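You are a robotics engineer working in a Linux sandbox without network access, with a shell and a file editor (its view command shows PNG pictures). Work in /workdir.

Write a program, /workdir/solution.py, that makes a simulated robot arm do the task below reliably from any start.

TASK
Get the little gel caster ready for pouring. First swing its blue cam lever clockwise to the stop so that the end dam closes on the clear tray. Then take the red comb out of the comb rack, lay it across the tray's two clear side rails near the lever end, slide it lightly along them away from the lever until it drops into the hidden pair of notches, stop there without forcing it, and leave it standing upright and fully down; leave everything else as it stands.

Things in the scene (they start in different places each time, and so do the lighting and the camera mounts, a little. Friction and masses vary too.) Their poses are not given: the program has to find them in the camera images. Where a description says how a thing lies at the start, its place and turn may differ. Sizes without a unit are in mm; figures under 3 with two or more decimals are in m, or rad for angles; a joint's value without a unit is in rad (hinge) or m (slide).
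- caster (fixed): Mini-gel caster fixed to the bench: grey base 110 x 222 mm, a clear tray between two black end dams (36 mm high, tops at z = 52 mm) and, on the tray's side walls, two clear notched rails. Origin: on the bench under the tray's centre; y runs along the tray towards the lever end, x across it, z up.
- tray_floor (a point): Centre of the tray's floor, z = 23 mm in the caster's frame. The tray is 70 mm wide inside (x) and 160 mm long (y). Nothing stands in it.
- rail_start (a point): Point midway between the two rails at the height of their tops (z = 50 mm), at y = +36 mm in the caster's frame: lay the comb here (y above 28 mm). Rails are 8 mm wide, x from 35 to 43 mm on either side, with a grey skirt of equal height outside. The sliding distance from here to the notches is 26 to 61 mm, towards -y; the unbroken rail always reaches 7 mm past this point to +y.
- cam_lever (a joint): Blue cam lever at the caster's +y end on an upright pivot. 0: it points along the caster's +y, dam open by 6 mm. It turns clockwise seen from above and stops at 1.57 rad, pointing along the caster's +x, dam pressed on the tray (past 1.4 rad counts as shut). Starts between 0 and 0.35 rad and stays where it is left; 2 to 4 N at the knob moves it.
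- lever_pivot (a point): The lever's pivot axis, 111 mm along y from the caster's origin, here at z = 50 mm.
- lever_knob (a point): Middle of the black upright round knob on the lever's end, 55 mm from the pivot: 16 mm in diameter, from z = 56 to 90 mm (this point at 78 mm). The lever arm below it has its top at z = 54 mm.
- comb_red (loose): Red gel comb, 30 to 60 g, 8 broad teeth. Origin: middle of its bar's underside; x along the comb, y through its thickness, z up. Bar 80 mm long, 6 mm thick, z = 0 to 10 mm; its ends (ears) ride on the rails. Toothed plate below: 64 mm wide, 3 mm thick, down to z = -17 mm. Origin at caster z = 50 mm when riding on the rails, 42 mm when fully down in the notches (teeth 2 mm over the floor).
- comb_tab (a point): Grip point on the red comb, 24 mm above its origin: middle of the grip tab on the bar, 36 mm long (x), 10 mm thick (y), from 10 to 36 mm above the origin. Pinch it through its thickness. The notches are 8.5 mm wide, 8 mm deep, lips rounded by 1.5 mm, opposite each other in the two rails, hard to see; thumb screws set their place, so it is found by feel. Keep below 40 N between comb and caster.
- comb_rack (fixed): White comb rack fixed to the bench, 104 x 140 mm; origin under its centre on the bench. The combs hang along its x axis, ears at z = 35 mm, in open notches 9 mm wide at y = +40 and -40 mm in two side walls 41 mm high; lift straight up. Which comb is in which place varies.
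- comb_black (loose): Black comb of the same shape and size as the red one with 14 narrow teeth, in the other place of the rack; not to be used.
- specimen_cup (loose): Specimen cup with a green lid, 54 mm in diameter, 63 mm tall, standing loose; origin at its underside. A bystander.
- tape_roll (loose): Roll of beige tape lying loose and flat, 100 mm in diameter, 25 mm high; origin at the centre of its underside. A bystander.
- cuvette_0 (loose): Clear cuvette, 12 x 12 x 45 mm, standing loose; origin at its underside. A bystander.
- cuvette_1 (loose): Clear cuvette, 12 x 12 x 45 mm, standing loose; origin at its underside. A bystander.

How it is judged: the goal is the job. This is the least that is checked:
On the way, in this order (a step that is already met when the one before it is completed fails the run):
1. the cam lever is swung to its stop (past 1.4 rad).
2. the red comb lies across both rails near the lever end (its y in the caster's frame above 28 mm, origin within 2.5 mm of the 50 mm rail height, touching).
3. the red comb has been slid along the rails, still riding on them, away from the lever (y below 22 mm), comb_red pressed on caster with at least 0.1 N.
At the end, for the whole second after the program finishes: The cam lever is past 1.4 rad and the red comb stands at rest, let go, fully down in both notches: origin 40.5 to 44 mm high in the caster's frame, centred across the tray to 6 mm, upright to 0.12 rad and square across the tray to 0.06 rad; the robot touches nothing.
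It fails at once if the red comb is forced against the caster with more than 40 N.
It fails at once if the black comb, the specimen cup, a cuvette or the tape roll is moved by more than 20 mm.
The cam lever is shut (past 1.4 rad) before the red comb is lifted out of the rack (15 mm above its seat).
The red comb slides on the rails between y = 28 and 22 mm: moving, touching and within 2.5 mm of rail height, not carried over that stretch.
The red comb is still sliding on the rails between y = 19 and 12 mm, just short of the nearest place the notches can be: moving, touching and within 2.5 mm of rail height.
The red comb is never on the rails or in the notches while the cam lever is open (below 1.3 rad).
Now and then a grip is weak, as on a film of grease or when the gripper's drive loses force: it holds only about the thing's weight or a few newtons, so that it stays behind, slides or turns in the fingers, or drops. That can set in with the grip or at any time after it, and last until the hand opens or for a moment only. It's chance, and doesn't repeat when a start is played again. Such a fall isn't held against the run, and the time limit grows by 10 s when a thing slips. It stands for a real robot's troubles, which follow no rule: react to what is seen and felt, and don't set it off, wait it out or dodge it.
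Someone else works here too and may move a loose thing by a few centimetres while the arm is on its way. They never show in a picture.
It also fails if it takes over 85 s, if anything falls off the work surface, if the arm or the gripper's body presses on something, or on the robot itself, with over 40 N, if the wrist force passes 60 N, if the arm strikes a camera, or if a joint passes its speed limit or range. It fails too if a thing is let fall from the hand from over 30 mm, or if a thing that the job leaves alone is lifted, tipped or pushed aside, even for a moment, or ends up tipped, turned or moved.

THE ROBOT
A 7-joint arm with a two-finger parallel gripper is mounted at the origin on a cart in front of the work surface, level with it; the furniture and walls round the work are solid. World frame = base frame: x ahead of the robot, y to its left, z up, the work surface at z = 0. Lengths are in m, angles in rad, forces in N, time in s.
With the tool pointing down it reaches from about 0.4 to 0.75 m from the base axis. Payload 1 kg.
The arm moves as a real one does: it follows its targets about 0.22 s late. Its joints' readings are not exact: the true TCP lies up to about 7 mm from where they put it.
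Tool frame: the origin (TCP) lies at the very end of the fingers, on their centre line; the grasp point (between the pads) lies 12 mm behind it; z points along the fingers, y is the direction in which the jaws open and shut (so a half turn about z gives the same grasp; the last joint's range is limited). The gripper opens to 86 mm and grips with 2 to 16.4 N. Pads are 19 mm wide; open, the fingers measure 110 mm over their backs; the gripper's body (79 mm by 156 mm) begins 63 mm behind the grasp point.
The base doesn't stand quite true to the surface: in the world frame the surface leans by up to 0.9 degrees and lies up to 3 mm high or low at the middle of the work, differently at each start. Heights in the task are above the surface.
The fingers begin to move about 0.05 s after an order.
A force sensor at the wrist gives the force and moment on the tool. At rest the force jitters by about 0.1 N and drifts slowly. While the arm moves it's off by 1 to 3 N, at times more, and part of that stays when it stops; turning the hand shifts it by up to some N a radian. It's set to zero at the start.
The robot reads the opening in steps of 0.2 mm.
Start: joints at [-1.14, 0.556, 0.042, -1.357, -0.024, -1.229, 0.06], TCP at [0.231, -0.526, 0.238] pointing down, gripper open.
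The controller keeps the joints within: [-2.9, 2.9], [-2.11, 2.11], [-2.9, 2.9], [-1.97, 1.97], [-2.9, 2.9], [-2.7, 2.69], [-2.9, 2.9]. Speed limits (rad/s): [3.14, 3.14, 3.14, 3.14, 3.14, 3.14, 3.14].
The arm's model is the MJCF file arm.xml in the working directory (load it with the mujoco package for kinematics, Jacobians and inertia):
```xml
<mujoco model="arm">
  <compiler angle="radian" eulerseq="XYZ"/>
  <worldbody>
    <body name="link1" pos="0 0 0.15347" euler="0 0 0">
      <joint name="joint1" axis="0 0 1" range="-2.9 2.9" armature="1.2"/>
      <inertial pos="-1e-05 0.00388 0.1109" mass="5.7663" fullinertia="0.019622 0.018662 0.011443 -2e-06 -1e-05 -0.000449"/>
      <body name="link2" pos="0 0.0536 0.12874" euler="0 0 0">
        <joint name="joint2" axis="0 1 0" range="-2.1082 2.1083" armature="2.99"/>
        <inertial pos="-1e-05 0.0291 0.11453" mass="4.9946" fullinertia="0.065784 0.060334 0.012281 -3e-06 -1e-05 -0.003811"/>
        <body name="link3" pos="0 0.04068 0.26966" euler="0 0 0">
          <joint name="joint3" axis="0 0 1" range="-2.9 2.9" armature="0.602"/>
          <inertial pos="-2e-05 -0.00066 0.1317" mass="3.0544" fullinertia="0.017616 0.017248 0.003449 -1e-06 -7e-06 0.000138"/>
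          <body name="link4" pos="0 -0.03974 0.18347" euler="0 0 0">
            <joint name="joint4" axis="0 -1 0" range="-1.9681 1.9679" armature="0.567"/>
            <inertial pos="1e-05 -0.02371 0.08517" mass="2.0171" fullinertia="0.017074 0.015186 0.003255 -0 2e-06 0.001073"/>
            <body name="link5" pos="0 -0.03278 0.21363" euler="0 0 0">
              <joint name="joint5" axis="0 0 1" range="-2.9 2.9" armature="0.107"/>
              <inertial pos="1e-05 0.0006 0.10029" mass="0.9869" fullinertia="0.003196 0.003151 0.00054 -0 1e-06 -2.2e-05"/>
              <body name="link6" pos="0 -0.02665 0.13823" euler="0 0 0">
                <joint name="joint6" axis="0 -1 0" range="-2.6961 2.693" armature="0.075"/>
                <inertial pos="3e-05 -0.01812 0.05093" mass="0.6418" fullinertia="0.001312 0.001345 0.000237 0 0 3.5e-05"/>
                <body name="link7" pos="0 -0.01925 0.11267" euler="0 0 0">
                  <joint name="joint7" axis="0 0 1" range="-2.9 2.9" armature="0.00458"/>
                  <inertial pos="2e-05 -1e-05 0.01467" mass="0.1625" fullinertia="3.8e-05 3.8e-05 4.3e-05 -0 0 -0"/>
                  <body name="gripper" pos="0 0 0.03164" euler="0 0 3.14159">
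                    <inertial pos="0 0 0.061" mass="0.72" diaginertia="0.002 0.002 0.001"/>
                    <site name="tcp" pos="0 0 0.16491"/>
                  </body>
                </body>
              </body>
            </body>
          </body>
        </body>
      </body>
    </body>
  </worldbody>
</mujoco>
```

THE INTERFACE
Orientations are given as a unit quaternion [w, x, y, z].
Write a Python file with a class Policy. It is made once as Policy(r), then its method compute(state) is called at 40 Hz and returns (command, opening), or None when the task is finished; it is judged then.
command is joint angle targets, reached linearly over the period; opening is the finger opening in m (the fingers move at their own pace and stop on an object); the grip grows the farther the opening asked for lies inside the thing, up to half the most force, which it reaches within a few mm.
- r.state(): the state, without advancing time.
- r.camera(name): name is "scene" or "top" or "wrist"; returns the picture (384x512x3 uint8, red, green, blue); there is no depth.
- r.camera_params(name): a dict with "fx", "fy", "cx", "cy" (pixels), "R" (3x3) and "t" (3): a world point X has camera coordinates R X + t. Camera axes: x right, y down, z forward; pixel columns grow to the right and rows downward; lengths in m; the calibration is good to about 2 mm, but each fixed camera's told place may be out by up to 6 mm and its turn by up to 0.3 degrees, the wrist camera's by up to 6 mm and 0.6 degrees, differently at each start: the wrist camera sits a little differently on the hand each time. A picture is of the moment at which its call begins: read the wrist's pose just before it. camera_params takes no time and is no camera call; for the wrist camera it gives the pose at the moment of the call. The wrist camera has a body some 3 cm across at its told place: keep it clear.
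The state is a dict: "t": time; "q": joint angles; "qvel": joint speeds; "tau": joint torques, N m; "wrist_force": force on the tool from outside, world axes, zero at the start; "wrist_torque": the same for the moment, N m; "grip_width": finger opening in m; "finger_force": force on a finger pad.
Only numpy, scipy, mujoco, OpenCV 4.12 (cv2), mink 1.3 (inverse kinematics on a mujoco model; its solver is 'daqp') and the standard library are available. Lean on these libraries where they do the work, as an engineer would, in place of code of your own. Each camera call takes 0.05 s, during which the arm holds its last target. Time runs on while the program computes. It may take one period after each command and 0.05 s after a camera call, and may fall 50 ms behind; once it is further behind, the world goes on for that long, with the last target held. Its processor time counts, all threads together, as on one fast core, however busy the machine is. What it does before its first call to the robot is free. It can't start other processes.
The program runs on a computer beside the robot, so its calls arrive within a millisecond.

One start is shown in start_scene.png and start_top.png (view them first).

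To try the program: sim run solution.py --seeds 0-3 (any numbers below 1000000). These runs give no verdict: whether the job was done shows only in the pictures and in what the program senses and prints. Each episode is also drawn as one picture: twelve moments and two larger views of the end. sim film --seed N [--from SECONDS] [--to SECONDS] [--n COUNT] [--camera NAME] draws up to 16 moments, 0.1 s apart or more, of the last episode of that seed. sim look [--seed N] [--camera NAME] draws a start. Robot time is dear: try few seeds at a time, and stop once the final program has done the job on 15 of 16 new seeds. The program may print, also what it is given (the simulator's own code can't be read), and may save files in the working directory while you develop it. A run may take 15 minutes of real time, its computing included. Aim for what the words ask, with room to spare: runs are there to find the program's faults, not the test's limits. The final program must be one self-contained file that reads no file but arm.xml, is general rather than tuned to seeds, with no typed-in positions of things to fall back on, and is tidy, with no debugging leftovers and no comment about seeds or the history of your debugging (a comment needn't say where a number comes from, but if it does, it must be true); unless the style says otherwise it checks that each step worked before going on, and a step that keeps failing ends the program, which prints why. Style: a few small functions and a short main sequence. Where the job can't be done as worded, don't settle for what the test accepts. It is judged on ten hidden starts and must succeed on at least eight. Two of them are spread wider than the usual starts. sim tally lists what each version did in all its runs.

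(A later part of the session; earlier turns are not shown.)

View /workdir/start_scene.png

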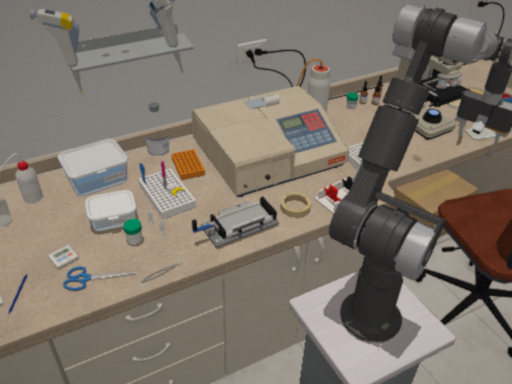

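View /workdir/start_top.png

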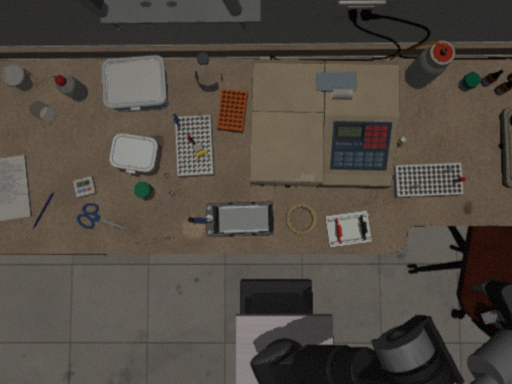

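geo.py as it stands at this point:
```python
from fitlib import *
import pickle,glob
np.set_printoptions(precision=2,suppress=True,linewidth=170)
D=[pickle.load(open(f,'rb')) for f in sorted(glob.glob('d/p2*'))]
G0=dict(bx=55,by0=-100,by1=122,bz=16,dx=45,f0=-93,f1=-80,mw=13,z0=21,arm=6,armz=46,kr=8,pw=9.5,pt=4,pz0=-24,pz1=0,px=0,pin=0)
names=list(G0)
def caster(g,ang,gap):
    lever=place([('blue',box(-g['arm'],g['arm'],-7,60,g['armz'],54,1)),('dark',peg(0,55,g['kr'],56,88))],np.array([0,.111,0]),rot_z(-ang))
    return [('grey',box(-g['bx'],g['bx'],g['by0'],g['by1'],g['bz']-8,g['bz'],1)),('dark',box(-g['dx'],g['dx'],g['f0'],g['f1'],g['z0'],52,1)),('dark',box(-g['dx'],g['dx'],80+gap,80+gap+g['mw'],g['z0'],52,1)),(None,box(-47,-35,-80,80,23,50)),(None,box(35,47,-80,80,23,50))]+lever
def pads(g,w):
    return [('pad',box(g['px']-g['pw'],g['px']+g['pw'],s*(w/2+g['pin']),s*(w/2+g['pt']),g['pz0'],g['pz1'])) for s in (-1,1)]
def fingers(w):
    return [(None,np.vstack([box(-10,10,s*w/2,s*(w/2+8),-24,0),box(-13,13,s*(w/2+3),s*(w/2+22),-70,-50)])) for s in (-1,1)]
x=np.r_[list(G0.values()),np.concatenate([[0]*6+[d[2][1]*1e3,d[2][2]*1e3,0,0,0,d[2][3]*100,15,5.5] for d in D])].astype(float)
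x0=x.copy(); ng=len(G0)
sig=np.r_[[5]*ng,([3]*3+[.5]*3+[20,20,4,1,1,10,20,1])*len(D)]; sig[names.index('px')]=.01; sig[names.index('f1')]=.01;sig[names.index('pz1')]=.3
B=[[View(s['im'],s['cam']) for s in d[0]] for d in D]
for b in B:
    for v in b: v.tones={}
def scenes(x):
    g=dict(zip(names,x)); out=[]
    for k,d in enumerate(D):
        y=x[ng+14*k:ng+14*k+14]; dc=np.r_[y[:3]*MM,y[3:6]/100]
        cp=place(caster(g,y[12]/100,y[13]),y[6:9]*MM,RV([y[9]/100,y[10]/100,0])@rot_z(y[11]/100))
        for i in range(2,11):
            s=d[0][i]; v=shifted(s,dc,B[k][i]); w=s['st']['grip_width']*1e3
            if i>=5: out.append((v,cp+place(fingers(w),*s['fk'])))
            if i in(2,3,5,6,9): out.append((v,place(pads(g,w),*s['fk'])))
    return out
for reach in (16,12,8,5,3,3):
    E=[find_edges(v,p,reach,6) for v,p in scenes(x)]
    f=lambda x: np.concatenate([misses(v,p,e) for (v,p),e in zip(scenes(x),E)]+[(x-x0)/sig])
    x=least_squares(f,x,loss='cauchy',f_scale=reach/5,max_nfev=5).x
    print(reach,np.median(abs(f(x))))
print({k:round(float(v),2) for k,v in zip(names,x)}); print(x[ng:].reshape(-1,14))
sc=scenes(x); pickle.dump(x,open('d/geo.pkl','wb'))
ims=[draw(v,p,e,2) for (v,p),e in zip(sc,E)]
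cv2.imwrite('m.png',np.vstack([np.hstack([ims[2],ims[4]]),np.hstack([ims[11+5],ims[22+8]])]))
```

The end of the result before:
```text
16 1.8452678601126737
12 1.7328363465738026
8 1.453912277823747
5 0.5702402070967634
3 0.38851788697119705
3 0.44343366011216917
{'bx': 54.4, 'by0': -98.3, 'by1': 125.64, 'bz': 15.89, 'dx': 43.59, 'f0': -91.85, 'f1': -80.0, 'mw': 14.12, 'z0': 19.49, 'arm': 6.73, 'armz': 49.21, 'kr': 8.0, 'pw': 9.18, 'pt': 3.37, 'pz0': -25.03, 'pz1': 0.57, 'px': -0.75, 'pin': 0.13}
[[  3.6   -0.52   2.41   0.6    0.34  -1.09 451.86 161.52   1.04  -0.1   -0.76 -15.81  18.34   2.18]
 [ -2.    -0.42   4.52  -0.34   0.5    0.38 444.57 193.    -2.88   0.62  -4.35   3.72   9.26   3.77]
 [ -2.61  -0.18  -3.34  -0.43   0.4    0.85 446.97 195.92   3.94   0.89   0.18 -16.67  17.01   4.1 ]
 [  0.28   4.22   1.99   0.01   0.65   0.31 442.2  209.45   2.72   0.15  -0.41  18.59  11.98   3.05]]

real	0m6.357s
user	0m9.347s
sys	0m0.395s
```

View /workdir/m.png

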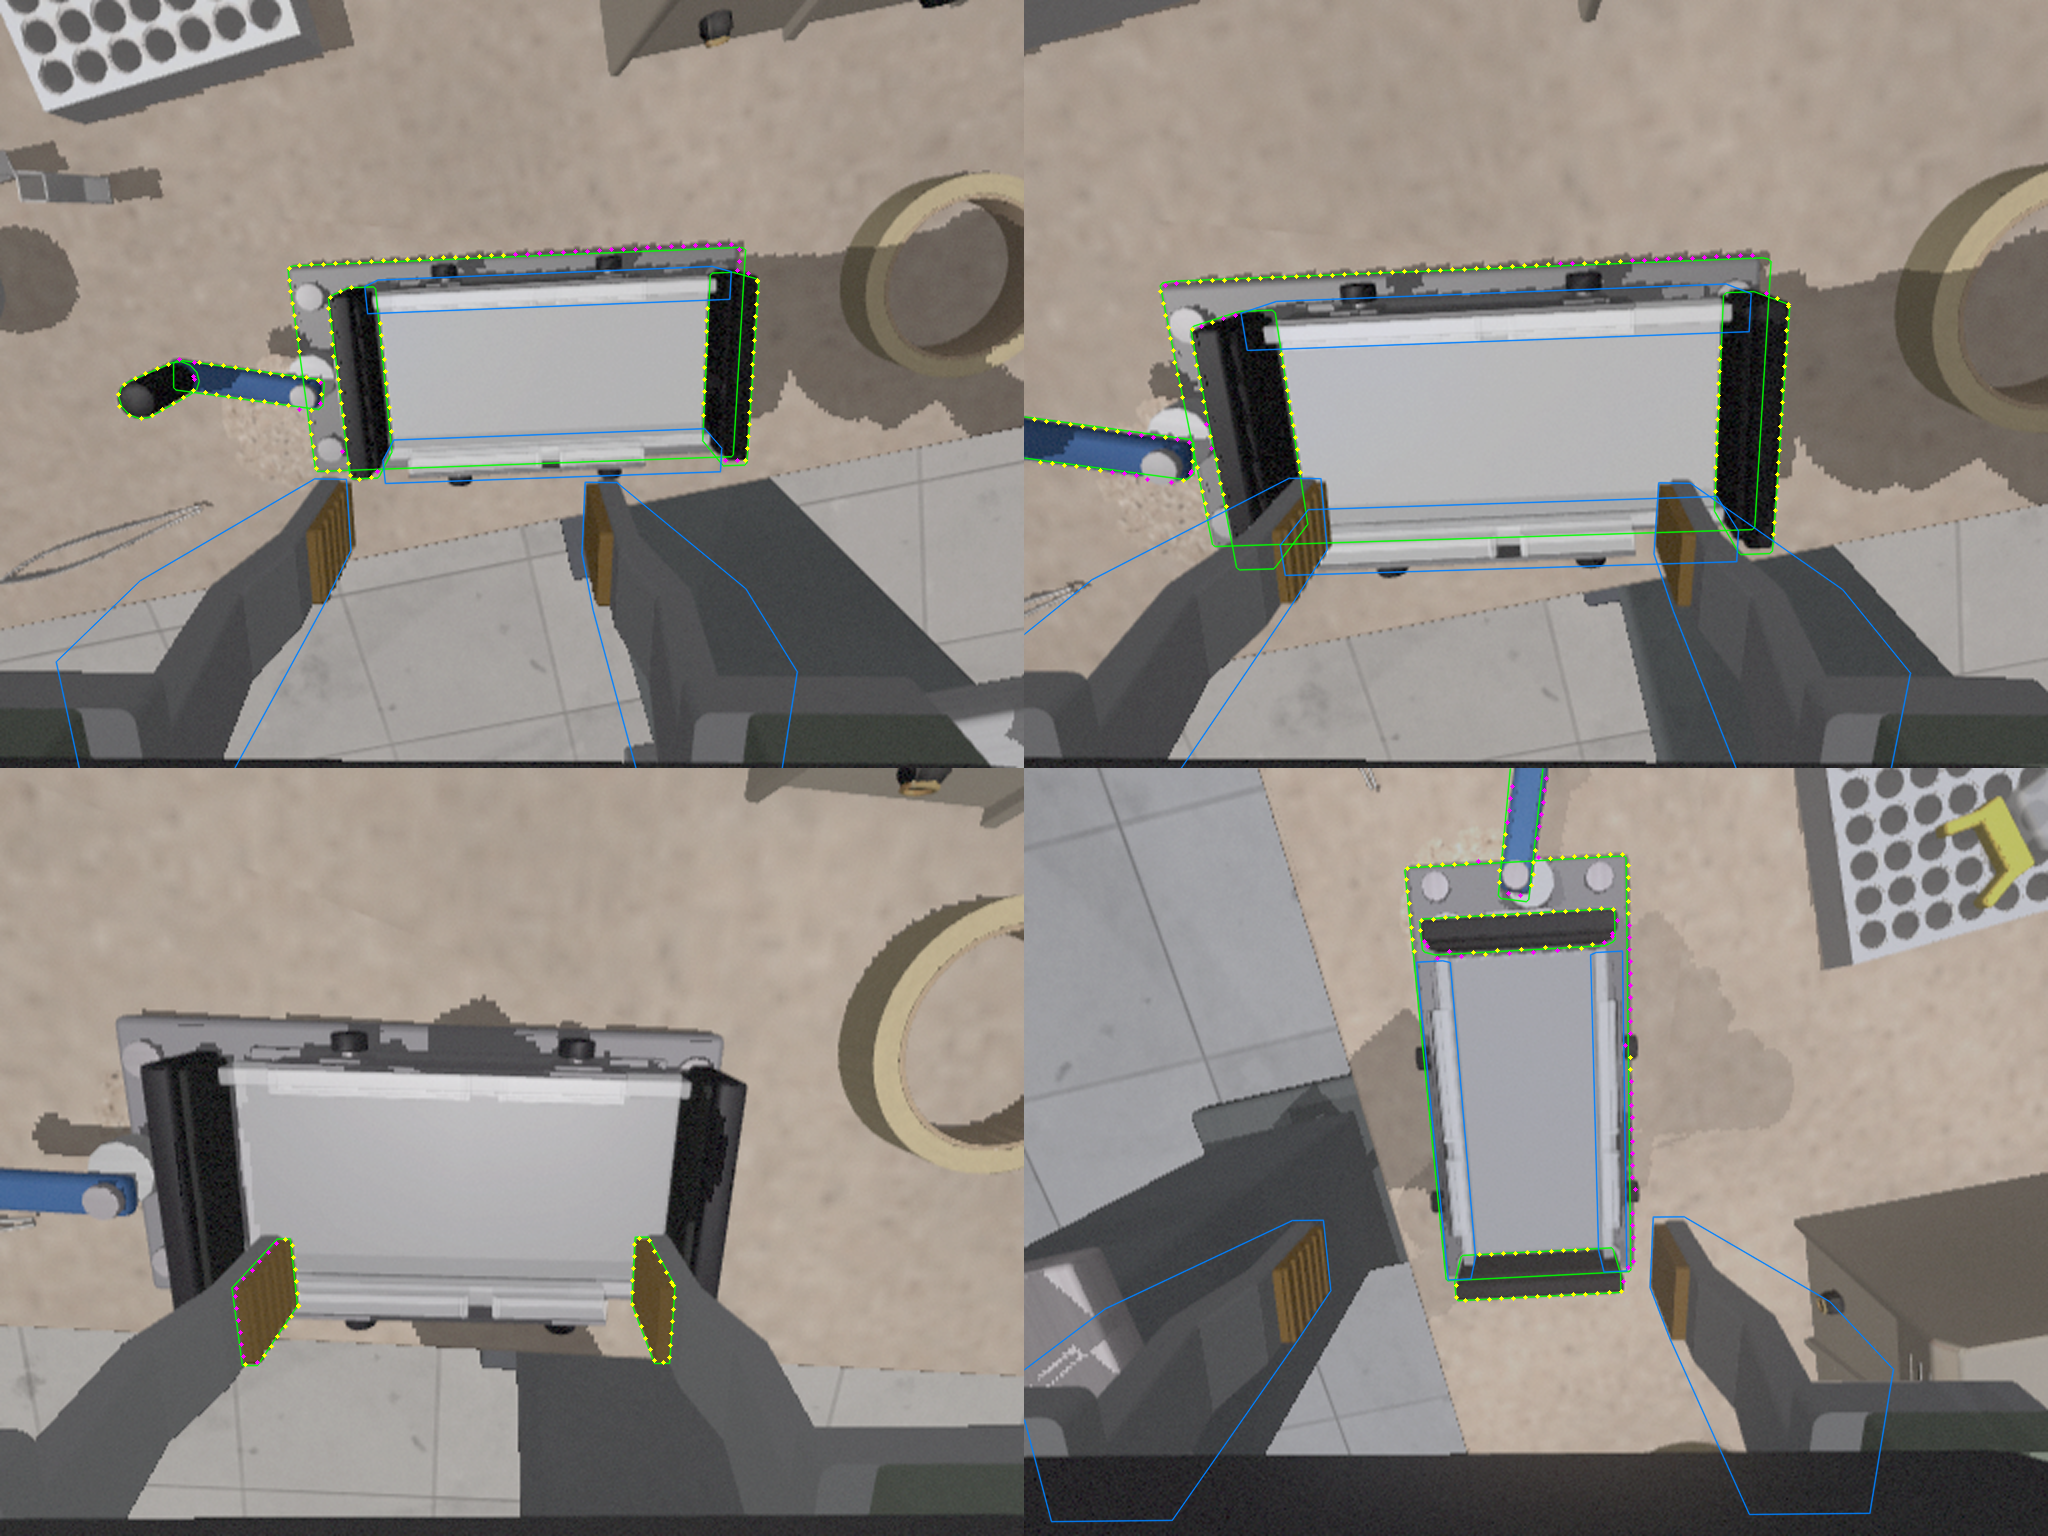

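```bash
cd /workdir; python - <<'E'
s=open('geo.py').read()
s=s.replace("for reach in (16,12,8,5,3,3):","for reach in (16,12,8,5,4,3,3,3,3,3):")
s=s.replace("    x=least_squares(f,x,loss='cauchy',f_scale=reach/5,max_nfev=5).x\n","""    from scipy.optimize import approx_fprime
    J=approx_fprime(x,f,1e-4)
    r=f(x);dx=0*x
    for _ in range(8):
        w=1/(1+((r+J@dx)/(reach/5))**2); w[:-len(x)]*=0.3; w[-len(x):]=1
        dx=-np.linalg.solve(J.T@(J*w[:,None]),J.T@(w*r))
    x=x+dx
""")
s=s.replace("box(-g['bx'],g['bx'],g['by0'],g['by1'],g['bz']-8,g['bz'],1)","box(-g['bx'],g['bx'],g['by0'],g['by1'],g['bz0'],g['bz'],1.5)").replace("bz=16,","bz=16,bz0=6,pvy=111,")
s=s.replace("np.array([0,.111,0])","np.array([0,g['pvy']*MM,0])")
open('geo.py','w').write(s)
E
time python geo.py
```

View /workdir/m.png

```text
16 0.3752758523786459
12 0.22570316263518136
8 0.21127484549312076
5 0.20558614387850316
4 0.20212782059970602
3 0.1949938292180789
3 0.19225776184943988
3 0.19238134262360135
3 0.19288835642683413
3 0.19161095095305042
{'bx': 54.78, 'by0': -94.46, 'by1': 127.0, 'bz': 15.87, 'bz0': 8.17, 'pvy': 113.31, 'dx': 43.7, 'f0': -91.03, 'f1': -80.0, 'mw': 13.86, 'z0': 17.4, 'arm': 6.75, 'armz': 49.02, 'kr': 7.96, 'pw': 8.83, 'pt': 2.97, 'pz0': -25.72, 'pz1': -0.02, 'px': 0.0, 'pin': -0.14}
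[[  4.2   -0.97   1.07   0.36  -0.07  -0.39 451.49 160.76   0.92   1.    -0.88 -15.77  20.59   4.39]
 [ -0.81  -1.19   4.3   -0.5    0.13  -0.04 444.17 191.95  -2.02   0.43  -1.67   3.98   2.37   4.89]
 [ -1.7   -0.45  -2.9   -0.26   0.2    0.4  447.15 195.73   4.35   0.07   0.12 -16.08  21.24   4.5 ]
 [  1.77   3.51   2.66  -0.29   0.19   0.2  442.34 208.23   1.94   0.09   0.33  18.57  10.94   4.67]]

real	0m7.720s
user	0m11.292s
sys	0m0.300s
```

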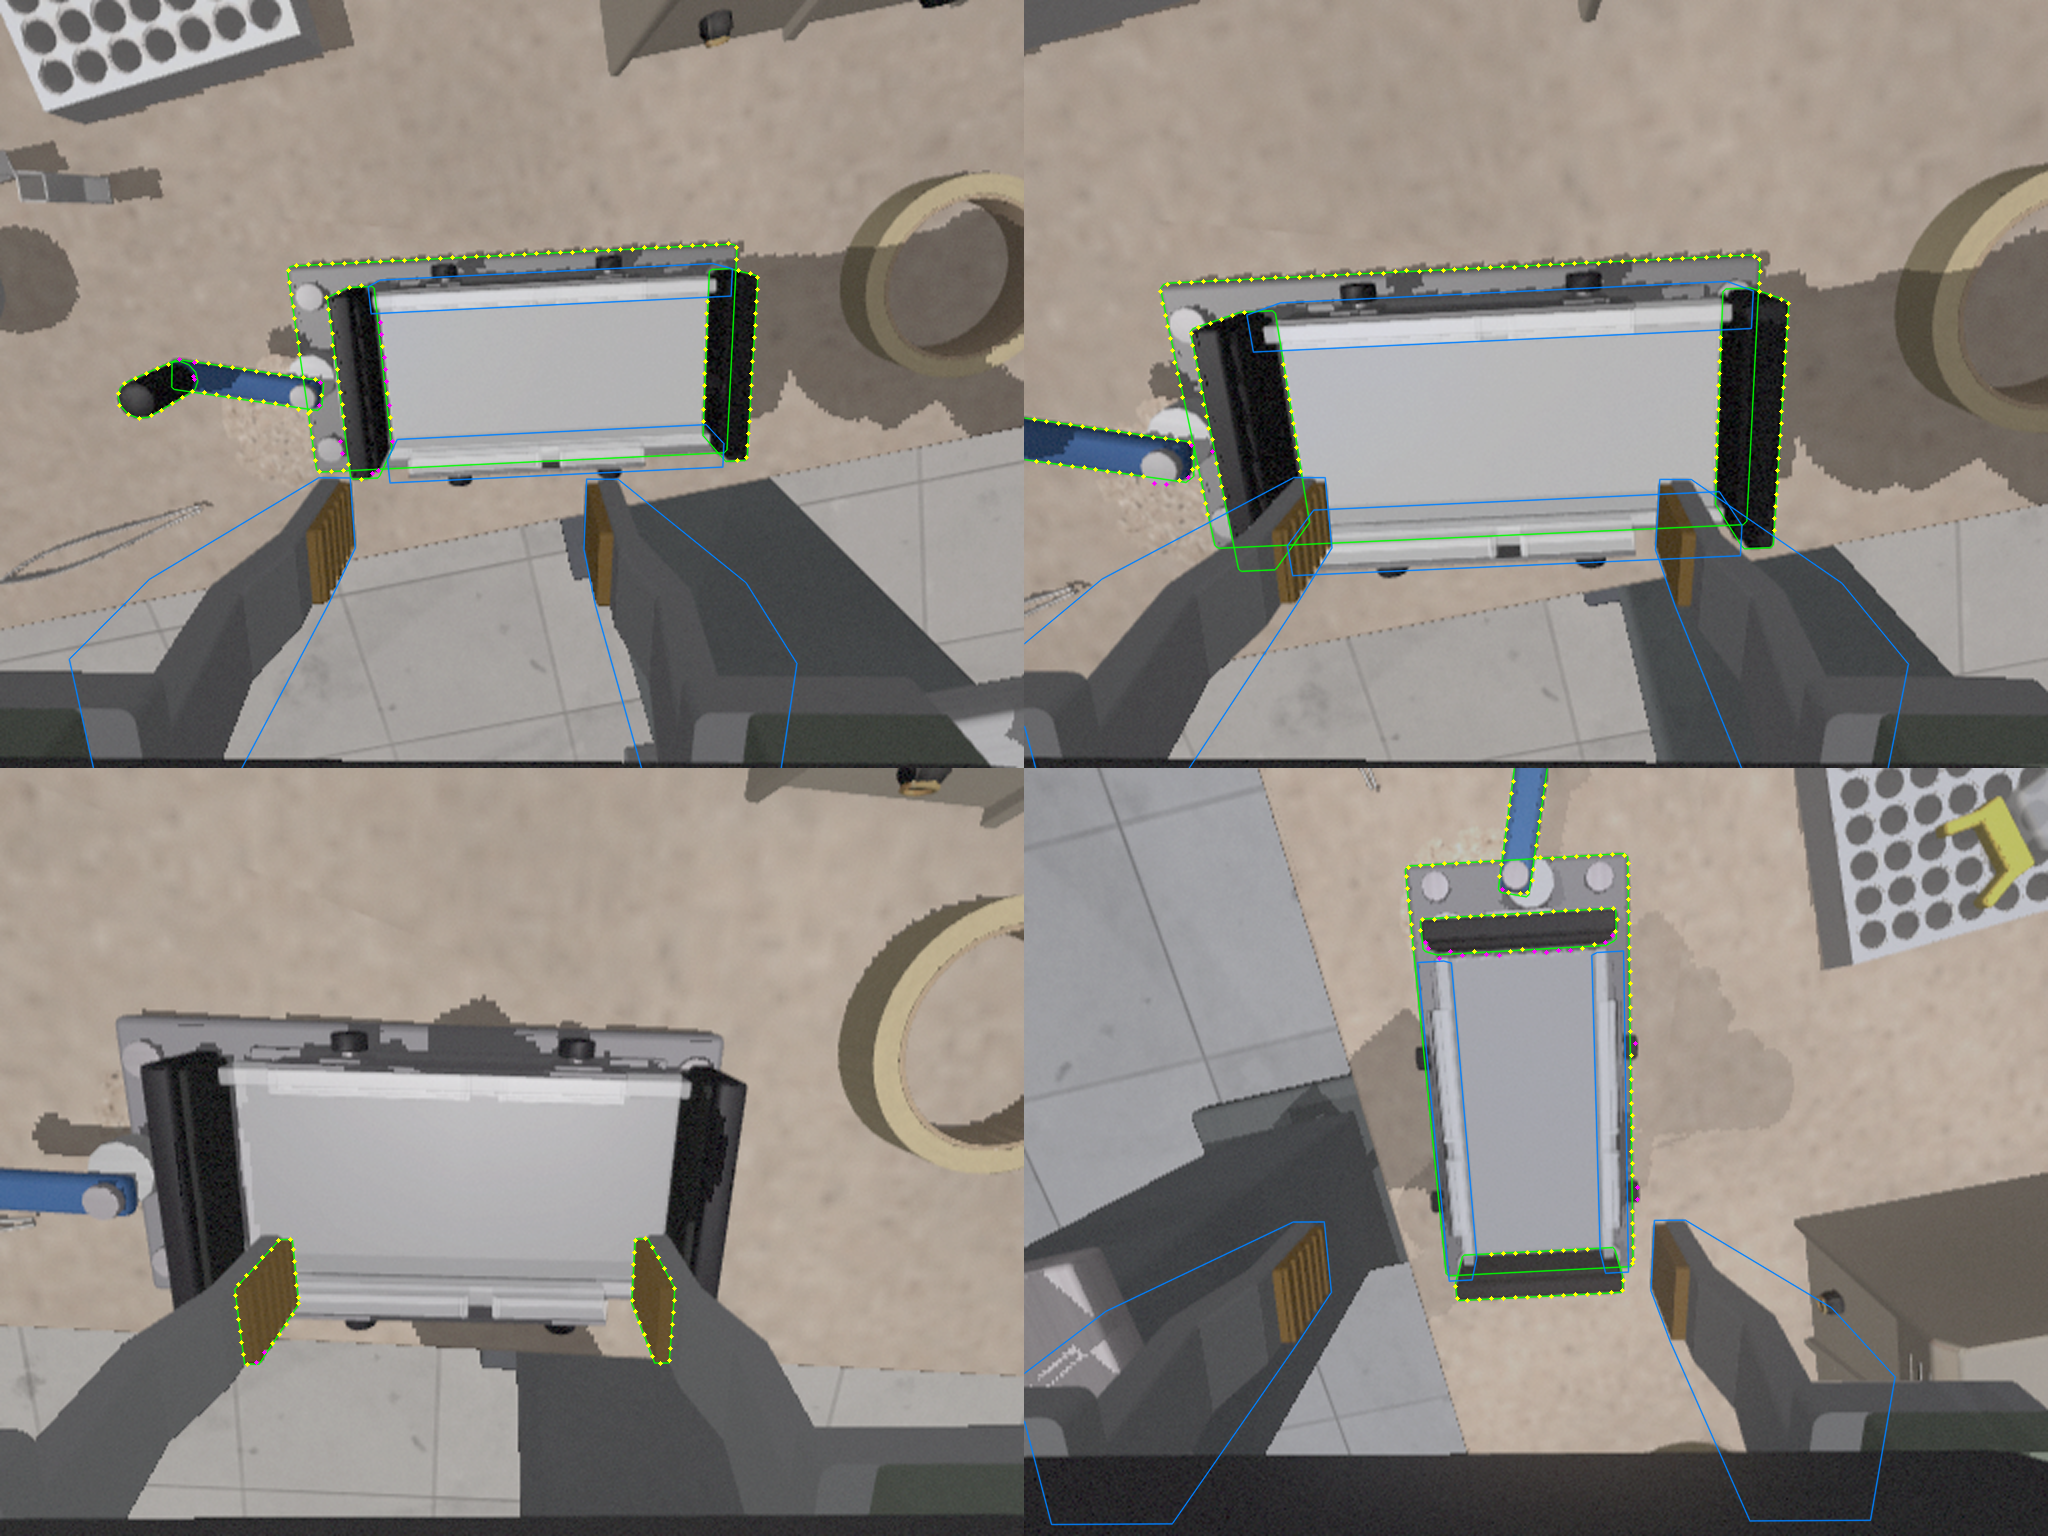

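```bash
cd /workdir; python -c "
import numpy as np,pickle
np.set_printoptions(precision=2,suppress=True,linewidth=150)
S,L,C,K=pickle.load(open('d/p2_184.pkl','rb'))
for l in L[(L[:,0]>2.6)&(L[:,0]<10.5)][::3]: print(round(l[0],2),l[1:4]*1e3,(l[5:8]-l[1:4])*1e3,l[8:11],l[14]*1e3)
"
cat > t2.py <<'E'
exec(open('geo.py').read().split('for reach')[0])
x=pickle.load(open('d/geo.pkl','rb')); g=dict(zip(names,x))
for k,d in enumerate(D):
    print('bundle',x[ng+14*k:ng+14*k+6])
    for idx in ([1],[2],[5],[6],[9],[2,3],[5,6]):
        y=np.zeros(6); sg=np.array([4,4,4,.4,.4,.4])
        sc=lambda y:[(shifted(d[0][i],np.r_[y[:3]*MM,y[3:]/100],View(d[0][i]['im'],d[0][i]['cam'])),place(pads(g,d[0][i]['st']['grip_width']*1e3),*d[0][i]['fk'])) for i in idx]
        for reach in (16,8,4,3):
            E=[find_edges(v,p,reach) for v,p in sc(y)]
            y=least_squares(lambda y:np.concatenate([misses(v,p,e) for (v,p),e in zip(sc(y),E)]+[y/sg]),y,loss='soft_l1',f_scale=reach/6).x
        print(idx,y)
E
python t2.py
```

```text
2.62 [ 460.5  -157.13  161.67] [-15.98 -22.78   8.68] [-0.46  0.28 -1.04] 84.968
2.69 [ 462.91 -153.3   160.89] [-14.02 -17.15   6.96] [-0.25  0.27 -1.11] 84.968
2.77 [ 464.46 -150.83  160.39] [ -9.92 -12.87   5.56] [-0.06 -0.21 -0.36] 84.968
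2.84 [ 465.3  -149.48  160.12] [-6.93 -8.98  3.81] [0.02 0.1  0.06] 84.968
2.92 [ 465.63 -148.95  160.02] [-4.45 -5.51  2.27] [-0.59  0.25 -0.79] 84.968
2.99 [ 465.68 -148.87  160.  ] [-2.55 -2.94  1.24] [-0.43  0.03 -0.33] 84.968
3.07 [ 465.68 -148.87  160.  ] [-1.35 -1.4   0.61] [-0.66 -0.09 -0.07] 84.968
3.14 [ 465.68 -148.87  160.  ] [-0.89 -0.93  0.32] [-0.59 -0.1  -0.29] 84.968
3.22 [ 465.68 -148.87  160.  ] [-0.67 -0.88  0.18] [-0.47 -0.51 -0.08] 84.968
3.29 [ 465.68 -148.87  160.  ] [-0.42 -0.56  0.1 ] [-0.58 -0.26 -0.32] 84.968
3.37 [ 465.68 -148.87  160.  ] [-0.29 -0.43  0.07] [-0.68 -0.27 -0.32] 84.968
3.44 [ 465.68 -148.87  160.  ] [-0.23 -0.37  0.04] [-0.8  -0.32 -0.23] 84.968
3.57 [ 465.68 -148.87  159.87] [-0.13 -0.23  0.16] [-0.62 -0.26 -0.16] 84.968
3.64 [ 465.68 -148.87  153.79] [-0.11 -0.2   6.23] [-0.59 -0.25 -0.22] 83.75200000000001
3.72 [ 465.68 -148.87  136.96] [ 0.18 -0.22 22.94] [-0.9  -0.17  0.03] 73.72000000000001
3.79 [ 465.68 -148.87  116.51] [ 2.68 -0.74 41.76] [-0.74  0.45  0.64] 60.800000000000004
3.87 [ 465.68 -148.87  102.93] [ 6.07 -1.42 47.89] [0.06 0.21 0.98] 47.424
3.94 [ 465.68 -148.87  100.  ] [ 4.79 -1.   35.91] [-0.7   0.78  0.38] 41.496
4.02 [ 465.68 -148.87  100.  ] [ 3.58 -0.86 20.89] [ 0.11 -0.77 -0.91] 40.28
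4.09 [ 465.68 -148.87  100.  ] [ 2.81 -0.49 10.69] [-0.67 -0.03 -0.62] 40.12800000000001
4.17 [ 465.68 -148.87  100.  ] [ 2.44 -0.46  5.58] [-0.25  0.13 -0.69] 39.976000000000006
4.24 [ 465.68 -148.87  100.  ] [ 1.98 -0.5   3.21] [-0.32 -0.03 -0.42] 39.976000000000006
4.32 [ 465.68 -148.87  100.  ] [ 1.63 -0.43  2.06] [-0.49 -0.09 -0.27] 39.976000000000006
4.39 [ 465.68 -148.87  100.  ] [ 1.29 -0.31  1.42] [-0.79 -0.25 -0.1 ] 39.976000000000006
4.52 [ 465.67 -148.79  100.04] [ 0.79 -0.28  0.73] [-0.82 -0.01 -0.17] 39.976000000000006
4.59 [ 464.82 -144.82  102.07] [ 1.42 -4.18 -1.53] [-0.56 -0.19  0.05] 39.976000000000006
4.67 [ 462.49 -133.85  107.68] [  3.51 -15.1   -7.3 ] [-0.51 -0.11 -0.07] 39.976000000000006
4.74 [ 459.66 -120.52  114.5 ] [  5.51 -27.03 -14.59] [-0.39 -0.66 -0.24] 39.976000000000006
4.82 [ 457.77 -111.66  119.02] [  5.03 -29.9  -19.04] [-0.61 -0.26 -1.64] 39.976000000000006
4.89 [ 457.37 -109.75  120.  ] [  3.31 -22.37 -14.53] [-0.89  0.79 -0.65] 39.976000000000006
4.97 [ 457.37 -109.75  120.  ] [  3.02 -12.71  -7.91] [-0.67  0.62 -0.22] 39.976000000000006
5.04 [ 457.37 -109.75  120.  ] [ 1.9  -6.73 -3.52] [-0.32  0.49 -0.13] 39.976000000000006
5.12 [ 457.37 -109.75  120.  ] [ 0.87 -4.05 -1.56] [-0.23 -0.17 -0.09] 39.976000000000006
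5.19 [ 457.37 -109.75  120.  ] [ 0.23 -2.61 -0.8 ] [-0.49  0.22 -0.17] 39.976000000000006
5.27 [ 457.37 -109.75  120.  ] [-0.15 -2.17 -0.46] [-0.39  0.04 -0.57] 39.976000000000006
5.34 [ 457.37 -109.75  120.  ] [-0.37 -2.01 -0.29] [-0.6  -0.04 -0.4 ] 39.976000000000006
5.47 [ 457.37 -109.74  120.  ] [-0.48 -1.58 -0.14] [-0.47 -0.   -0.32] 39.976000000000006
5.54 [ 457.35 -109.36  120.07] [-0.48 -1.89 -0.13] [-0.3  -0.16 -0.46] 41.34400000000001
5.62 [ 457.27 -107.79  120.36] [-0.39 -3.32 -0.36] [-0.3  -0.07 -0.43] 51.224000000000004
5.69 [ 457.11 -104.37  121.  ] [-0.21 -6.39 -0.95] [-0.49 -0.14 -0.22] 58.216
5.77 [456.84 -98.65 122.06] [  0.23 -10.79  -1.91] [-0.42 -0.22 -0.07] 59.584
5.84 [456.44 -90.37 123.59] [  0.55 -16.93  -3.07] [-0.79 -0.63 -0.37] 59.888000000000005
5.92 [455.92 -79.4  125.63] [  0.89 -24.12  -4.41] [-1.28 -0.18 -0.52] 60.040000000000006
5.99 [455.27 -65.79 128.15] [  1.31 -31.62  -5.85] [-0.96 -0.18 -0.32] 60.040000000000006
6.07 [454.5  -49.7  131.13] [  1.82 -39.3   -7.24] [-0.44 -1.06 -0.14] 60.040000000000006
6.14 [453.62 -31.39 134.53] [  2.32 -46.74  -8.58] [-0.59 -1.23 -0.22] 60.040000000000006
6.22 [452.66 -11.22 138.26] [  2.79 -53.68  -9.82] [-1.41 -0.43 -0.32] 60.040000000000006
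6.29 [451.63  10.38 142.27] [  3.24 -59.67 -10.88] [-0.91  0.14 -0.32] 60.040000000000006
6.37 [450.55  32.94 146.45] [  3.67 -64.43 -11.7 ] [-0.7   0.54 -0.53] 60.040000000000006
6.44 [449.45  55.93 150.71] [  4.01 -67.82 -12.28] [-0.41 -0.37 -0.87] 60.040000000000006
6.52 [448.36  78.84 154.96] [  3.8  -69.74 -12.85] [-0.85 -0.51 -0.59] 60.040000000000006
6.59 [447.29 101.13 159.09] [  1.2  -70.32 -14.12] [-0.34  0.13  0.71] 60.040000000000006
6.67 [446.28 122.3  163.02] [ -0.13 -69.49 -14.58] [-0.34  0.93 -0.71] 60.040000000000006
6.74 [445.35 141.9  166.65] [  0.28 -66.82 -13.87] [ 0.18  0.5  -0.12] 60.040000000000006
6.82 [444.51 159.5  169.91] [ -0.02 -62.64 -13.16] [-0.47 -0.21 -0.3 ] 60.040000000000006
6.89 [443.78 174.79 172.75] [ -0.37 -57.24 -11.9 ] [-0.33 -0.14 -1.59] 60.040000000000006
6.97 [443.17 187.53 175.11] [ -0.51 -50.59  -9.46] [-0.11  1.13 -0.37] 60.040000000000006
7.04 [442.69 197.6  176.97] [ -0.69 -43.05  -6.57] [-0.24 -0.61 -0.46] 60.040000000000006
7.12 [442.33 205.01 178.35] [ -0.92 -35.02  -4.18] [ 0.46  0.8  -0.65] 60.040000000000006
7.19 [442.1  209.92 179.26] [ -1.73 -27.18  -2.82] [-0.56 -0.02 -0.46] 60.040000000000006
7.27 [441.97 212.67 179.77] [ -2.28 -19.59  -1.41] [-0.56  0.29 -0.54] 60.040000000000006
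7.34 [441.92 213.76 179.97] [ -2.36 -12.66  -0.25] [-0.71 -0.14  0.11] 60.040000000000006
7.42 [441.91 213.93 180.  ] [-1.65 -7.16  0.17] [-0.47  0.42 -0.45] 60.040000000000006
7.49 [441.91 213.93 180.  ] [-1.36 -3.86  0.12] [-0.26 -0.05 -0.24] 60.040000000000006
7.57 [441.91 213.93 180.  ] [-1.04 -2.01 -0.01] [-0.26 -0.06 -0.42] 60.040000000000006
7.64 [441.91 213.93 180.  ] [-0.77 -1.15 -0.09] [-0.52 -0.15 -0.27] 60.040000000000006
7.72 [441.91 213.93 180.  ] [-0.56 -0.65 -0.13] [-0.49 -0.19 -0.18] 60.040000000000006
7.79 [441.91 213.93 180.  ] [-0.41 -0.35 -0.13] [-0.54 -0.11 -0.33] 60.040000000000006
7.87 [441.91 213.93 180.  ] [-0.31 -0.16 -0.12] [-0.42 -0.19 -0.19] 60.040000000000006
7.99 [441.91 213.89 179.91] [-0.23  0.12 -0.01] [-0.46 -0.04 -0.28] 60.040000000000006
8.07 [442.03 212.19 175.37] [-0.33  1.91  4.55] [-0.37 -0.07 -0.24] 61.25600000000001
8.14 [442.4  206.89 161.19] [-0.72  7.25 18.67] [-0.55 -0.08 -0.09] 71.28800000000001
8.22 [442.95 198.96 140.  ] [-0.12 15.74 38.84] [-1.5  -0.39  0.11] 81.624
8.29 [443.51 191.04 118.81] [ 1.91 24.82 54.11] [-0.35  1.31  2.04] 84.36
8.37 [443.88 185.73 104.63] [ 0.85 25.38 54.02] [-0.93 -0.2   1.04] 84.816
8.44 [444.   184.03 100.09] [ 0.91 20.66 40.85] [-0.05 -0.34  0.09] 84.968
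8.52 [444. 184. 100.] [ 0.29 14.92 24.15] [ 0.64 -0.38 -0.6 ] 84.968
8.59 [444. 184. 100.] [-0.23 10.38 12.43] [-0.36 -0.42 -0.76] 84.968
8.67 [444. 184. 100.] [0.1  8.32 6.33] [-0.56  0.25 -0.43] 84.968
8.74 [444. 184. 100.] [0.35 5.99 3.57] [-0.68  0.32 -0.56] 84.968
8.82 [444. 184. 100.] [0.62 3.73 2.23] [-0.4  -0.18 -0.51] 84.968
8.89 [444. 184. 100.] [0.55 2.65 1.5 ] [-0.4   0.01 -0.39] 84.968
8.97 [444. 184. 100.] [0.46 1.92 1.04] [-0.17  0.01 -0.46] 84.968
9.09 [446.33 185.63 101.46] [-2.01 -0.73 -0.91] [-0.47  0.13 -0.25] 84.968
9.17 [457.15 193.2  108.26] [-12.9   -8.59  -7.86] [-0.56  0.03 -0.14] 77.67200000000001
9.24 [473.43 204.58 118.48] [-29.61 -20.24 -18.29] [-0.8  -0.01 -0.46] 65.208
9.32 [486.84 213.96 126.89] [-40.28 -28.47 -24.61] [-2.48 -1.44 -1.17] 51.832
9.39 [491.68 217.34 129.93] [-32.6  -25.81 -21.07] [-1.2  -1.16 -0.3 ] 38.304
9.47 [491.79 217.41 130.  ] [-19.71 -17.16 -13.98] [-0.04 -0.18  0.63] 31.768000000000004
9.54 [491.79 217.41 130.  ] [-10.11 -10.81  -8.52] [0.43 0.25 0.54] 30.400000000000002
9.62 [491.79 217.41 130.  ] [-5.4  -7.92 -5.52] [-0.26 -0.07  0.08] 30.096
9.69 [491.79 217.41 130.  ] [-3.3  -5.97 -3.74] [-0.49 -0.35  0.04] 29.944000000000003
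9.77 [491.79 217.41 130.  ] [-1.86 -4.1  -2.26] [-0.28  0.16  0.09] 29.944000000000003
9.84 [491.79 217.41 130.  ] [-1.07 -2.91 -1.32] [-0.5  -0.1  -0.22] 29.944000000000003
9.92 [491.79 217.41 130.  ] [-0.66 -2.1  -0.79] [-0.5  -0.05 -0.16] 29.944000000000003
10.04 [491.59 217.48 130.15] [-0.09 -1.26 -0.47] [-0.52  0.23 -0.25] 29.944000000000003
10.12 [490.42 217.85 131.06] [ 1.21 -1.38 -1.24] [-0.58  0.06 -0.37] 37.392
10.19 [487.74 218.71 133.16] [ 3.89 -2.08 -3.25] [-0.44  0.02 -0.21] 49.70400000000001
10.27 [483.42 220.1  136.52] [ 7.85 -3.23 -6.66] [-0.25 -0.62 -0.23] 63.08
10.34 [477.67 221.95 141.01] [ 12.96  -4.26 -11.11] [-0.63 -0.46 -0.55] 76.76
10.42 [470.92 224.11 146.27] [ 18.13  -5.08 -15.06] [-0.64 -0.41 -1.25] 83.296
10.49 [463.75 226.42 151.87] [ 21.44  -6.23 -17.2 ] [-1.35 -0.18  0.09] 84.664
bundle [ 4.2  -0.97  1.07  0.36 -0.07 -0.39]
[1] [ 4.04 -0.96  1.01  0.31  0.01 -0.3 ]
[2] [ 4.04 -1.15  1.07  0.22  0.03 -0.37]
[5] [ 4.13 -0.92  0.83  0.27  0.03 -0.2 ]
[6] [ 4.02 -1.14  1.03  0.22  0.02 -0.36]
[9] [ 3.96 -1.26  1.06  0.14  0.03 -0.4 ]
[2, 3] [ 4.06 -1.03  0.99  0.3   0.01 -0.36]
[5, 6] [ 4.07 -1.02  0.98  0.3   0.03 -0.37]
bundle [-0.81 -1.19  4.3  -0.5   0.13 -0.04]
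[1] [-0.74 -0.73  4.41 -0.27  0.01  0.21]
[2] [-0.78 -0.82  4.47 -0.34  0.02  0.17]
[5] [-0.56 -0.8   4.22 -0.31 -0.01  0.14]
[6] [-0.8  -0.8   4.5  -0.29  0.03  0.11]
[9] [-0.81 -0.9   4.48 -0.37  0.03  0.11]
[2, 3] [-0.75 -1.01  4.36 -0.43  0.04  0.11]
[5, 6] [-0.71 -1.    4.38 -0.44  0.02  0.12]
bundle [-1.7  -0.45 -2.9  -0.26  0.2   0.4 ]
[1] [-1.38 -0.37 -2.69 -0.21 -0.02  0.48]
[2] [-1.53 -0.26 -2.59 -0.18 -0.    0.54]
[5] [-1.34 -0.4  -2.91 -0.17 -0.03  0.29]
[6] [-1.49 -0.3  -2.69 -0.25 -0.04  0.61]
[9] [-1.49 -0.34 -2.69 -0.26 -0.03  0.57]
[2, 3] [-1.5  -0.38 -2.7  -0.25 -0.01  0.5 ]
[5, 6] [-1.47 -0.37 -2.78 -0.29 -0.03  0.58]
bundle [ 1.77  3.51  2.66 -0.29  0.19  0.2 ]
[1] [ 1.95  3.54  2.84 -0.24  0.05  0.19]
[2] [ 1.88  3.51  2.85 -0.35  0.04  0.34]
[5] [ 2.1   3.56  2.61 -0.25  0.03  0.18]
[6] [ 1.94  3.46  2.81 -0.34  0.03  0.26]
[9] [ 1.93  3.56  2.83 -0.29  0.01  0.29]
[2, 3] [ 1.92  3.52  2.77 -0.36  0.04  0.36]
[5, 6] [ 1.96  3.5   2.72 -0.36  0.03  0.31]
```

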